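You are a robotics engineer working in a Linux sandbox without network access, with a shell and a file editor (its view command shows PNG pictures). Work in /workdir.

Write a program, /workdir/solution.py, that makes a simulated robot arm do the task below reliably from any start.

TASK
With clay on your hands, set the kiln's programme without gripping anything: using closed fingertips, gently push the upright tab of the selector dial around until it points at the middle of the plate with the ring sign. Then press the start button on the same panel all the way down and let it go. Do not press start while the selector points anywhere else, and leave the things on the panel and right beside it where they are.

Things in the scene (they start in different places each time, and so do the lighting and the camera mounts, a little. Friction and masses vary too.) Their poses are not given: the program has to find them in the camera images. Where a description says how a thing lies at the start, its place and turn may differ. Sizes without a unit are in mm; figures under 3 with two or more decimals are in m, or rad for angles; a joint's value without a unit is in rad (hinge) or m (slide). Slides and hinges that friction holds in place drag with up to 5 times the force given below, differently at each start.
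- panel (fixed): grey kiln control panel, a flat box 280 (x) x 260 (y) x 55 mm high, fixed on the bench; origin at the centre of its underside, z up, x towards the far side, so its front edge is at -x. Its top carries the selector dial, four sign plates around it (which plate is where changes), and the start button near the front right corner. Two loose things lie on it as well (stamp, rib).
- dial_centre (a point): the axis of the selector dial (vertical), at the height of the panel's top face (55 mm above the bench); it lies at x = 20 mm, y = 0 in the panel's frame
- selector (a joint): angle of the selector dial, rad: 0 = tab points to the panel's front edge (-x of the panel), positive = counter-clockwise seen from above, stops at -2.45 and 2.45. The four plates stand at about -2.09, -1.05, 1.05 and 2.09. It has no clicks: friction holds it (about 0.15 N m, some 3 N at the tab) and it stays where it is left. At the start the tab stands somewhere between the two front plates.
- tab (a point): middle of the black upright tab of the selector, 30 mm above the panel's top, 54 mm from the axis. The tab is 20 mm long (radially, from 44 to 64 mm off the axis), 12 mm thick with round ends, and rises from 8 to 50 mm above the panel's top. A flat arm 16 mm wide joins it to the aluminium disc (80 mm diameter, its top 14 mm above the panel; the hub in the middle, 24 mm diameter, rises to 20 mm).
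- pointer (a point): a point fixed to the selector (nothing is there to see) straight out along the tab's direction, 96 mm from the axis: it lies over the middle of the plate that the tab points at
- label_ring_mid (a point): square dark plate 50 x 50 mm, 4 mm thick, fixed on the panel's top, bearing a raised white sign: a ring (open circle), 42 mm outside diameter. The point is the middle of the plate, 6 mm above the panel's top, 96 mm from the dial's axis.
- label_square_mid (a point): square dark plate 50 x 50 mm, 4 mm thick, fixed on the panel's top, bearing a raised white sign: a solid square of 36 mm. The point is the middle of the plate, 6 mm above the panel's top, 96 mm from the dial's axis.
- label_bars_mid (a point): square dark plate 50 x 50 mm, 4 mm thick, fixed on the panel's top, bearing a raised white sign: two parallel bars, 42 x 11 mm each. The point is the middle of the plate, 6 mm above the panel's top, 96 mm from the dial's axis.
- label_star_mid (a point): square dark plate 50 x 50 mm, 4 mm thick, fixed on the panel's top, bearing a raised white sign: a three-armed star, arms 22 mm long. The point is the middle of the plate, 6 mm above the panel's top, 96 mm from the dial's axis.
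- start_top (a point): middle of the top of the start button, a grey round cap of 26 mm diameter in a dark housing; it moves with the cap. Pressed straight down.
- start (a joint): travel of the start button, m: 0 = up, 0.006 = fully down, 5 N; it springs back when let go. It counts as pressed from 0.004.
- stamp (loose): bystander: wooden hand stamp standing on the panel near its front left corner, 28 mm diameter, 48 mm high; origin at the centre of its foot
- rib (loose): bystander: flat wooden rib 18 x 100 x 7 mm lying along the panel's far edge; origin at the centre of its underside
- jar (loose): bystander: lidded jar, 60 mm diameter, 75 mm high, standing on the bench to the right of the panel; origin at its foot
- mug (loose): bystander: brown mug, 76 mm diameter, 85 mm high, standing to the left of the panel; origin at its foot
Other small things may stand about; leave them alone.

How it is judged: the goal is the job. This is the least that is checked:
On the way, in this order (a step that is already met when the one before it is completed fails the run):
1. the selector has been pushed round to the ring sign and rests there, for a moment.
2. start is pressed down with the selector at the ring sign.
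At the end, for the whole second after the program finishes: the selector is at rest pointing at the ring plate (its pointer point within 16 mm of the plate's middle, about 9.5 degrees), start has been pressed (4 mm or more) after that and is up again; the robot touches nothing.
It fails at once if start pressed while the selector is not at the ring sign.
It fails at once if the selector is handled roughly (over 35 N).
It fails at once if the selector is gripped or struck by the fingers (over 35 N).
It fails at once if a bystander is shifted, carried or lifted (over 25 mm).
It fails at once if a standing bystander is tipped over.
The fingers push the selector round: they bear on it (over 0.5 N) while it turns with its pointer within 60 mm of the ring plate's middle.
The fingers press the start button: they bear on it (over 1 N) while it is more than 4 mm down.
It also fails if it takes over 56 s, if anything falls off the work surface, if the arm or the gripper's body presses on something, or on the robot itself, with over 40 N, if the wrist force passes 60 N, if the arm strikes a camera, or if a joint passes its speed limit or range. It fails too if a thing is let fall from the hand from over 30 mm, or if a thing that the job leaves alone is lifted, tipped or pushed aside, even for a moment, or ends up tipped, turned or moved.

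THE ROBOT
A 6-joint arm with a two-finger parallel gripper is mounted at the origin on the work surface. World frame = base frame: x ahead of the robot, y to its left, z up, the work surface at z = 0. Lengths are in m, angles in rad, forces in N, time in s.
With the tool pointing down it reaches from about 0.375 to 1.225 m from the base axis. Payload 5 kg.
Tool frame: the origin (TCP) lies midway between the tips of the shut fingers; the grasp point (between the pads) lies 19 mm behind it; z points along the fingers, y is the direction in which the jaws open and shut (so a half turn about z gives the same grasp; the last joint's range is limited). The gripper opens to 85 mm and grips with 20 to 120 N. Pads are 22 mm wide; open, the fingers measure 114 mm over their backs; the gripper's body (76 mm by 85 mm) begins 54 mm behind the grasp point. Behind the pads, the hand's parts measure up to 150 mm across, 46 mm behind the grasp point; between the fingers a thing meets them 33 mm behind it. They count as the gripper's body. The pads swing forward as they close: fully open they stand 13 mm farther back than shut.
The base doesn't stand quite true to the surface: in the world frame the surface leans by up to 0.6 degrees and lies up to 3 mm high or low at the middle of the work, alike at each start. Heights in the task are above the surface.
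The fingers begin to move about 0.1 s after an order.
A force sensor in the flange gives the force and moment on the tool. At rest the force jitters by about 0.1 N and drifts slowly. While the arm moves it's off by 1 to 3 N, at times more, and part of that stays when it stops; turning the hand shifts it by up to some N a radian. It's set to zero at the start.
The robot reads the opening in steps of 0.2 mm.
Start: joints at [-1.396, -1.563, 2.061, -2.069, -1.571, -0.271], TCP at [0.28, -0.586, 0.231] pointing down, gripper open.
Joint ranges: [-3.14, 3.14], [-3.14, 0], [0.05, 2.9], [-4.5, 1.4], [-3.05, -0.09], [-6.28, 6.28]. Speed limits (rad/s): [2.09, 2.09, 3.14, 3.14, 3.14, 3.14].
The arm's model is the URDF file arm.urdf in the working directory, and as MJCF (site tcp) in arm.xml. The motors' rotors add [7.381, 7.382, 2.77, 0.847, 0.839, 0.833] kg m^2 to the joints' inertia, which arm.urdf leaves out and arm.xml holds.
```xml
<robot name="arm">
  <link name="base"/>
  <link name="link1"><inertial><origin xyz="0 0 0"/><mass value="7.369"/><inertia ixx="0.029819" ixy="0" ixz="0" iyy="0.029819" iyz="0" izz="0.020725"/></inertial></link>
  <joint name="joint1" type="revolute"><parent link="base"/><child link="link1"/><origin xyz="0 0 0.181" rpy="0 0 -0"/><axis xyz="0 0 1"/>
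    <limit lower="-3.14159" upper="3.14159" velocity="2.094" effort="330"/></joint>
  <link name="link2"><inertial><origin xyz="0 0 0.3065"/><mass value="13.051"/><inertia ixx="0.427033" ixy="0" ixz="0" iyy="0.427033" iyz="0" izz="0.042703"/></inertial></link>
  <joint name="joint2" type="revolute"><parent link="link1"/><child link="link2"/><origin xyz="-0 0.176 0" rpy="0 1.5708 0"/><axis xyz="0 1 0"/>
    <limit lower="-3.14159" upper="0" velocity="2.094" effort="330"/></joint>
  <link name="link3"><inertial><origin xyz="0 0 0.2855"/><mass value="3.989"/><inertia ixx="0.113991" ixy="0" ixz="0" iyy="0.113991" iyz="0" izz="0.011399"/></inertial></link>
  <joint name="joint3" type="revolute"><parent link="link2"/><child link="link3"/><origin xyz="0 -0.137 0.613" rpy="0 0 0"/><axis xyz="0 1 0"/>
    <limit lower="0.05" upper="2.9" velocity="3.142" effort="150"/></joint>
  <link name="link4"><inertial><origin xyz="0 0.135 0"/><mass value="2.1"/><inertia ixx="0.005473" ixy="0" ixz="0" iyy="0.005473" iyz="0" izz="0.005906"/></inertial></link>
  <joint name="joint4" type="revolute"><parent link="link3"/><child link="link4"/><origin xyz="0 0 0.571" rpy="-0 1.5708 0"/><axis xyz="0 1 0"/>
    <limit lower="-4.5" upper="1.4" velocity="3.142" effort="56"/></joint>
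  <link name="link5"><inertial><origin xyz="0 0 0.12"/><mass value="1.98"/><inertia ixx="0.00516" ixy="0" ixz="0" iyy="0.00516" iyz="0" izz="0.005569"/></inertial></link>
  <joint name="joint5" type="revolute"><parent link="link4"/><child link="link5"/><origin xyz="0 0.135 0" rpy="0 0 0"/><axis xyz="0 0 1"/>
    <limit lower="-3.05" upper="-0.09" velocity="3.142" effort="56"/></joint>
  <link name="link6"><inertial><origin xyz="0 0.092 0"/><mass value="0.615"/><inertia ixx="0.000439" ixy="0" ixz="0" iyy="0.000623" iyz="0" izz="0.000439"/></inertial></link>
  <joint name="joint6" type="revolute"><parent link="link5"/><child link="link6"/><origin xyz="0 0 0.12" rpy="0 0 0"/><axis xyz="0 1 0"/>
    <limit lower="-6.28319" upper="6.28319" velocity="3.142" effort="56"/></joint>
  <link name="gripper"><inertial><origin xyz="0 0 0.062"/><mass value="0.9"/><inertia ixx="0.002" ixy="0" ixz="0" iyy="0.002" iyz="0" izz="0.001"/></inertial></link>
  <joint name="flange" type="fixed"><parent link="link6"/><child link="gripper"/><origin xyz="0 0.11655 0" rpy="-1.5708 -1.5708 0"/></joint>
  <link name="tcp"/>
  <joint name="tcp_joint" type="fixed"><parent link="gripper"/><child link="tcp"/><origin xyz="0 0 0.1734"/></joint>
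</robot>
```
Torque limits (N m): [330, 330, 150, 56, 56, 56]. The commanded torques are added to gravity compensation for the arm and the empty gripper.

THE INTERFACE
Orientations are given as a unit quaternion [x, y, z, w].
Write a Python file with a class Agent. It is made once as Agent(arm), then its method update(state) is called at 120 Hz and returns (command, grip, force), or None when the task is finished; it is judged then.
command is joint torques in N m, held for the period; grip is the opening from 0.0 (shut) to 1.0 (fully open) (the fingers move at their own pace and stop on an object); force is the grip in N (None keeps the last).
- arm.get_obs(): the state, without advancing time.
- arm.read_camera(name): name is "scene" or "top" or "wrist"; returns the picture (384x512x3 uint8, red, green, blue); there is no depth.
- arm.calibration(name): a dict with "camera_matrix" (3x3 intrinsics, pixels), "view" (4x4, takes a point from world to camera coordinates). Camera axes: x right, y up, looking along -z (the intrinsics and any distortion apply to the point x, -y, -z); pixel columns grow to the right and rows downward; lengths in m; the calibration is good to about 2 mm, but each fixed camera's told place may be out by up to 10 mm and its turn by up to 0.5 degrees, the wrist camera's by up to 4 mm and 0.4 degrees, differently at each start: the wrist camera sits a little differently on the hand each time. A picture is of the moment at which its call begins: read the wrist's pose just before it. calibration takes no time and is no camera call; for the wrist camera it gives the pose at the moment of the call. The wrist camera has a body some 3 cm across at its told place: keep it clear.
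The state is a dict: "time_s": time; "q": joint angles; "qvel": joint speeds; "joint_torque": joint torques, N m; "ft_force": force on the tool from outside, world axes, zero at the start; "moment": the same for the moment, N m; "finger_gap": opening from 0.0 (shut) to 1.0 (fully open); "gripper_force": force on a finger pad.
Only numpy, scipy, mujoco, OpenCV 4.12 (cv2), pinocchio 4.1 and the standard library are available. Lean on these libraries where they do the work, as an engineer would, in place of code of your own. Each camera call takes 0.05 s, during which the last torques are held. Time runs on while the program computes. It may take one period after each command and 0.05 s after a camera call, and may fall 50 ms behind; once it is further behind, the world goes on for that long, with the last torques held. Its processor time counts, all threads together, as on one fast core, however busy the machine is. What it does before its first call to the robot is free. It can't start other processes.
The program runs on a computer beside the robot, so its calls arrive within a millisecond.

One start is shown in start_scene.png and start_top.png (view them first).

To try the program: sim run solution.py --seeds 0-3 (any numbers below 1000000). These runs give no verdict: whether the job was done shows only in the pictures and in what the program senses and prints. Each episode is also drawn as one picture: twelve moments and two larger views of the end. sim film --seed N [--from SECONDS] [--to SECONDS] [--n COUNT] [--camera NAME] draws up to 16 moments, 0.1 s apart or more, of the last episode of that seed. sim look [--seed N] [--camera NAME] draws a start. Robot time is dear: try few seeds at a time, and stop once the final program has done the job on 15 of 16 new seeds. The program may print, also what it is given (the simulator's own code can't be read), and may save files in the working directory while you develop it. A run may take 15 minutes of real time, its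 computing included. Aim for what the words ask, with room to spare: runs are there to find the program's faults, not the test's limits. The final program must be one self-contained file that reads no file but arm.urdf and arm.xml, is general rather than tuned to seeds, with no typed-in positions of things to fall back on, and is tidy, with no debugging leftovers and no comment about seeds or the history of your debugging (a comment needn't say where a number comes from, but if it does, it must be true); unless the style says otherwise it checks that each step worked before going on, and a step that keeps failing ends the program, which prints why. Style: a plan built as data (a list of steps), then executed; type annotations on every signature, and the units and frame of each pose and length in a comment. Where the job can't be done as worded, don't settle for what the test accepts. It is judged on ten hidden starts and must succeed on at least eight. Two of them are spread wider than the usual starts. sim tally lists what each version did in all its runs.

View /workdir/start_scene.png

View /workdir/start_top.png

```bash
cd /workdir; ls -la; cat arm.xml; sim --help; nproc
```

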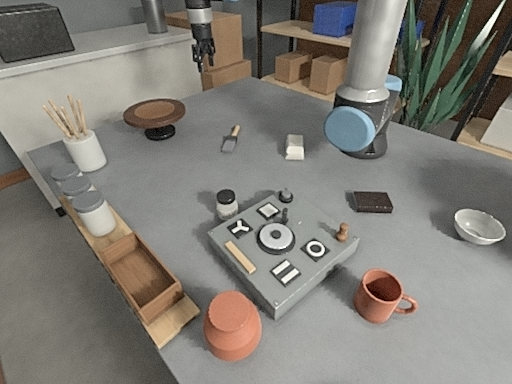

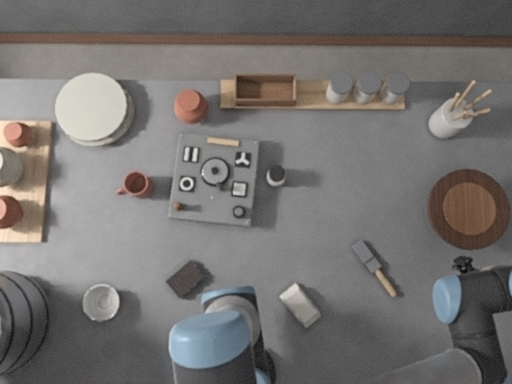

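```text
total 588
drwxr-xr-x  3 agent agent   4096 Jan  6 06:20 .
drwxr-xr-x 23 root  root    4096 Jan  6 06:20 ..
-rw-r--r--  1 agent agent   2861 Jan  1  1970 arm.urdf
-rw-r--r--  1 agent agent   1916 Jan  1  1970 arm.xml
drwxr-xr-x  2 agent agent   4096 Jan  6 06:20 pics
-rw-r--r--  1 agent agent 311131 Jan  1  1970 start_scene.png
-rw-r--r--  1 agent agent 269684 Jan  1  1970 start_top.png
<mujoco model="arm">
  <compiler angle="radian" eulerseq="XYZ"/>
  <worldbody>
    <body name="link1" pos="0 0 0.181" euler="0 0 -0">
      <joint name="joint1" axis="0 0 1" range="-3.14159 3.14159" armature="7.38"/>
      <inertial pos="0 0 0" mass="7.369" fullinertia="0.029819 0.029819 0.020725 0 0 0"/>
      <body name="link2" pos="-0 0.176 0" euler="0 1.5708 0">
        <joint name="joint2" axis="0 1 0" range="-3.14159 0" armature="7.38"/>
        <inertial pos="0 0 0.3065" mass="13.051" fullinertia="0.427033 0.427033 0.042703 0 0 0"/>
        <body name="link3" pos="0 -0.137 0.613" euler="0 0 0">
          <joint name="joint3" axis="0 1 0" range="0.05 2.9" armature="2.77"/>
          <inertial pos="0 0 0.2855" mass="3.989" fullinertia="0.113991 0.113991 0.011399 0 0 0"/>
          <body name="link4" pos="0 0 0.571" euler="-0 1.5708 0">
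            <joint name="joint4" axis="0 1 0" range="-4.5 1.4" armature="0.847"/>
            <inertial pos="0 0.135 0" mass="2.1" fullinertia="0.005473 0.005473 0.005906 0 0 0"/>
            <body name="link5" pos="0 0.135 0" euler="0 0 0">
              <joint name="joint5" axis="0 0 1" range="-3.05 -0.09" armature="0.839"/>
              <inertial pos="0 0 0.12" mass="1.98" fullinertia="0.00516 0.00516 0.005569 0 0 0"/>
              <body name="link6" pos="0 0 0.12" euler="0 0 0">
                <joint name="joint6" axis="0 1 0" range="-6.28319 6.28319" armature="0.833"/>
                <inertial pos="0 0.092 0" mass="0.615" fullinertia="0.000439 0.000623 0.000439 0 0 0"/>
                <body name="gripper" pos="0 0.11655 0" euler="-1.5708 -1.5708 0">
                  <inertial pos="0 0 0.062" mass="0.9" diaginertia="0.002 0.002 0.001"/>
                  <site name="tcp" pos="0 0 0.1734"/>
                </body>
              </body>
            </body>
          </body>
        </body>
      </body>
    </body>
  </worldbody>
</mujoco>usage: sim [-h] {run,look,film,tally} ...

positional arguments:
  {run,look,film,tally}

options:
  -h, --help            show this help message and exit
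4
```

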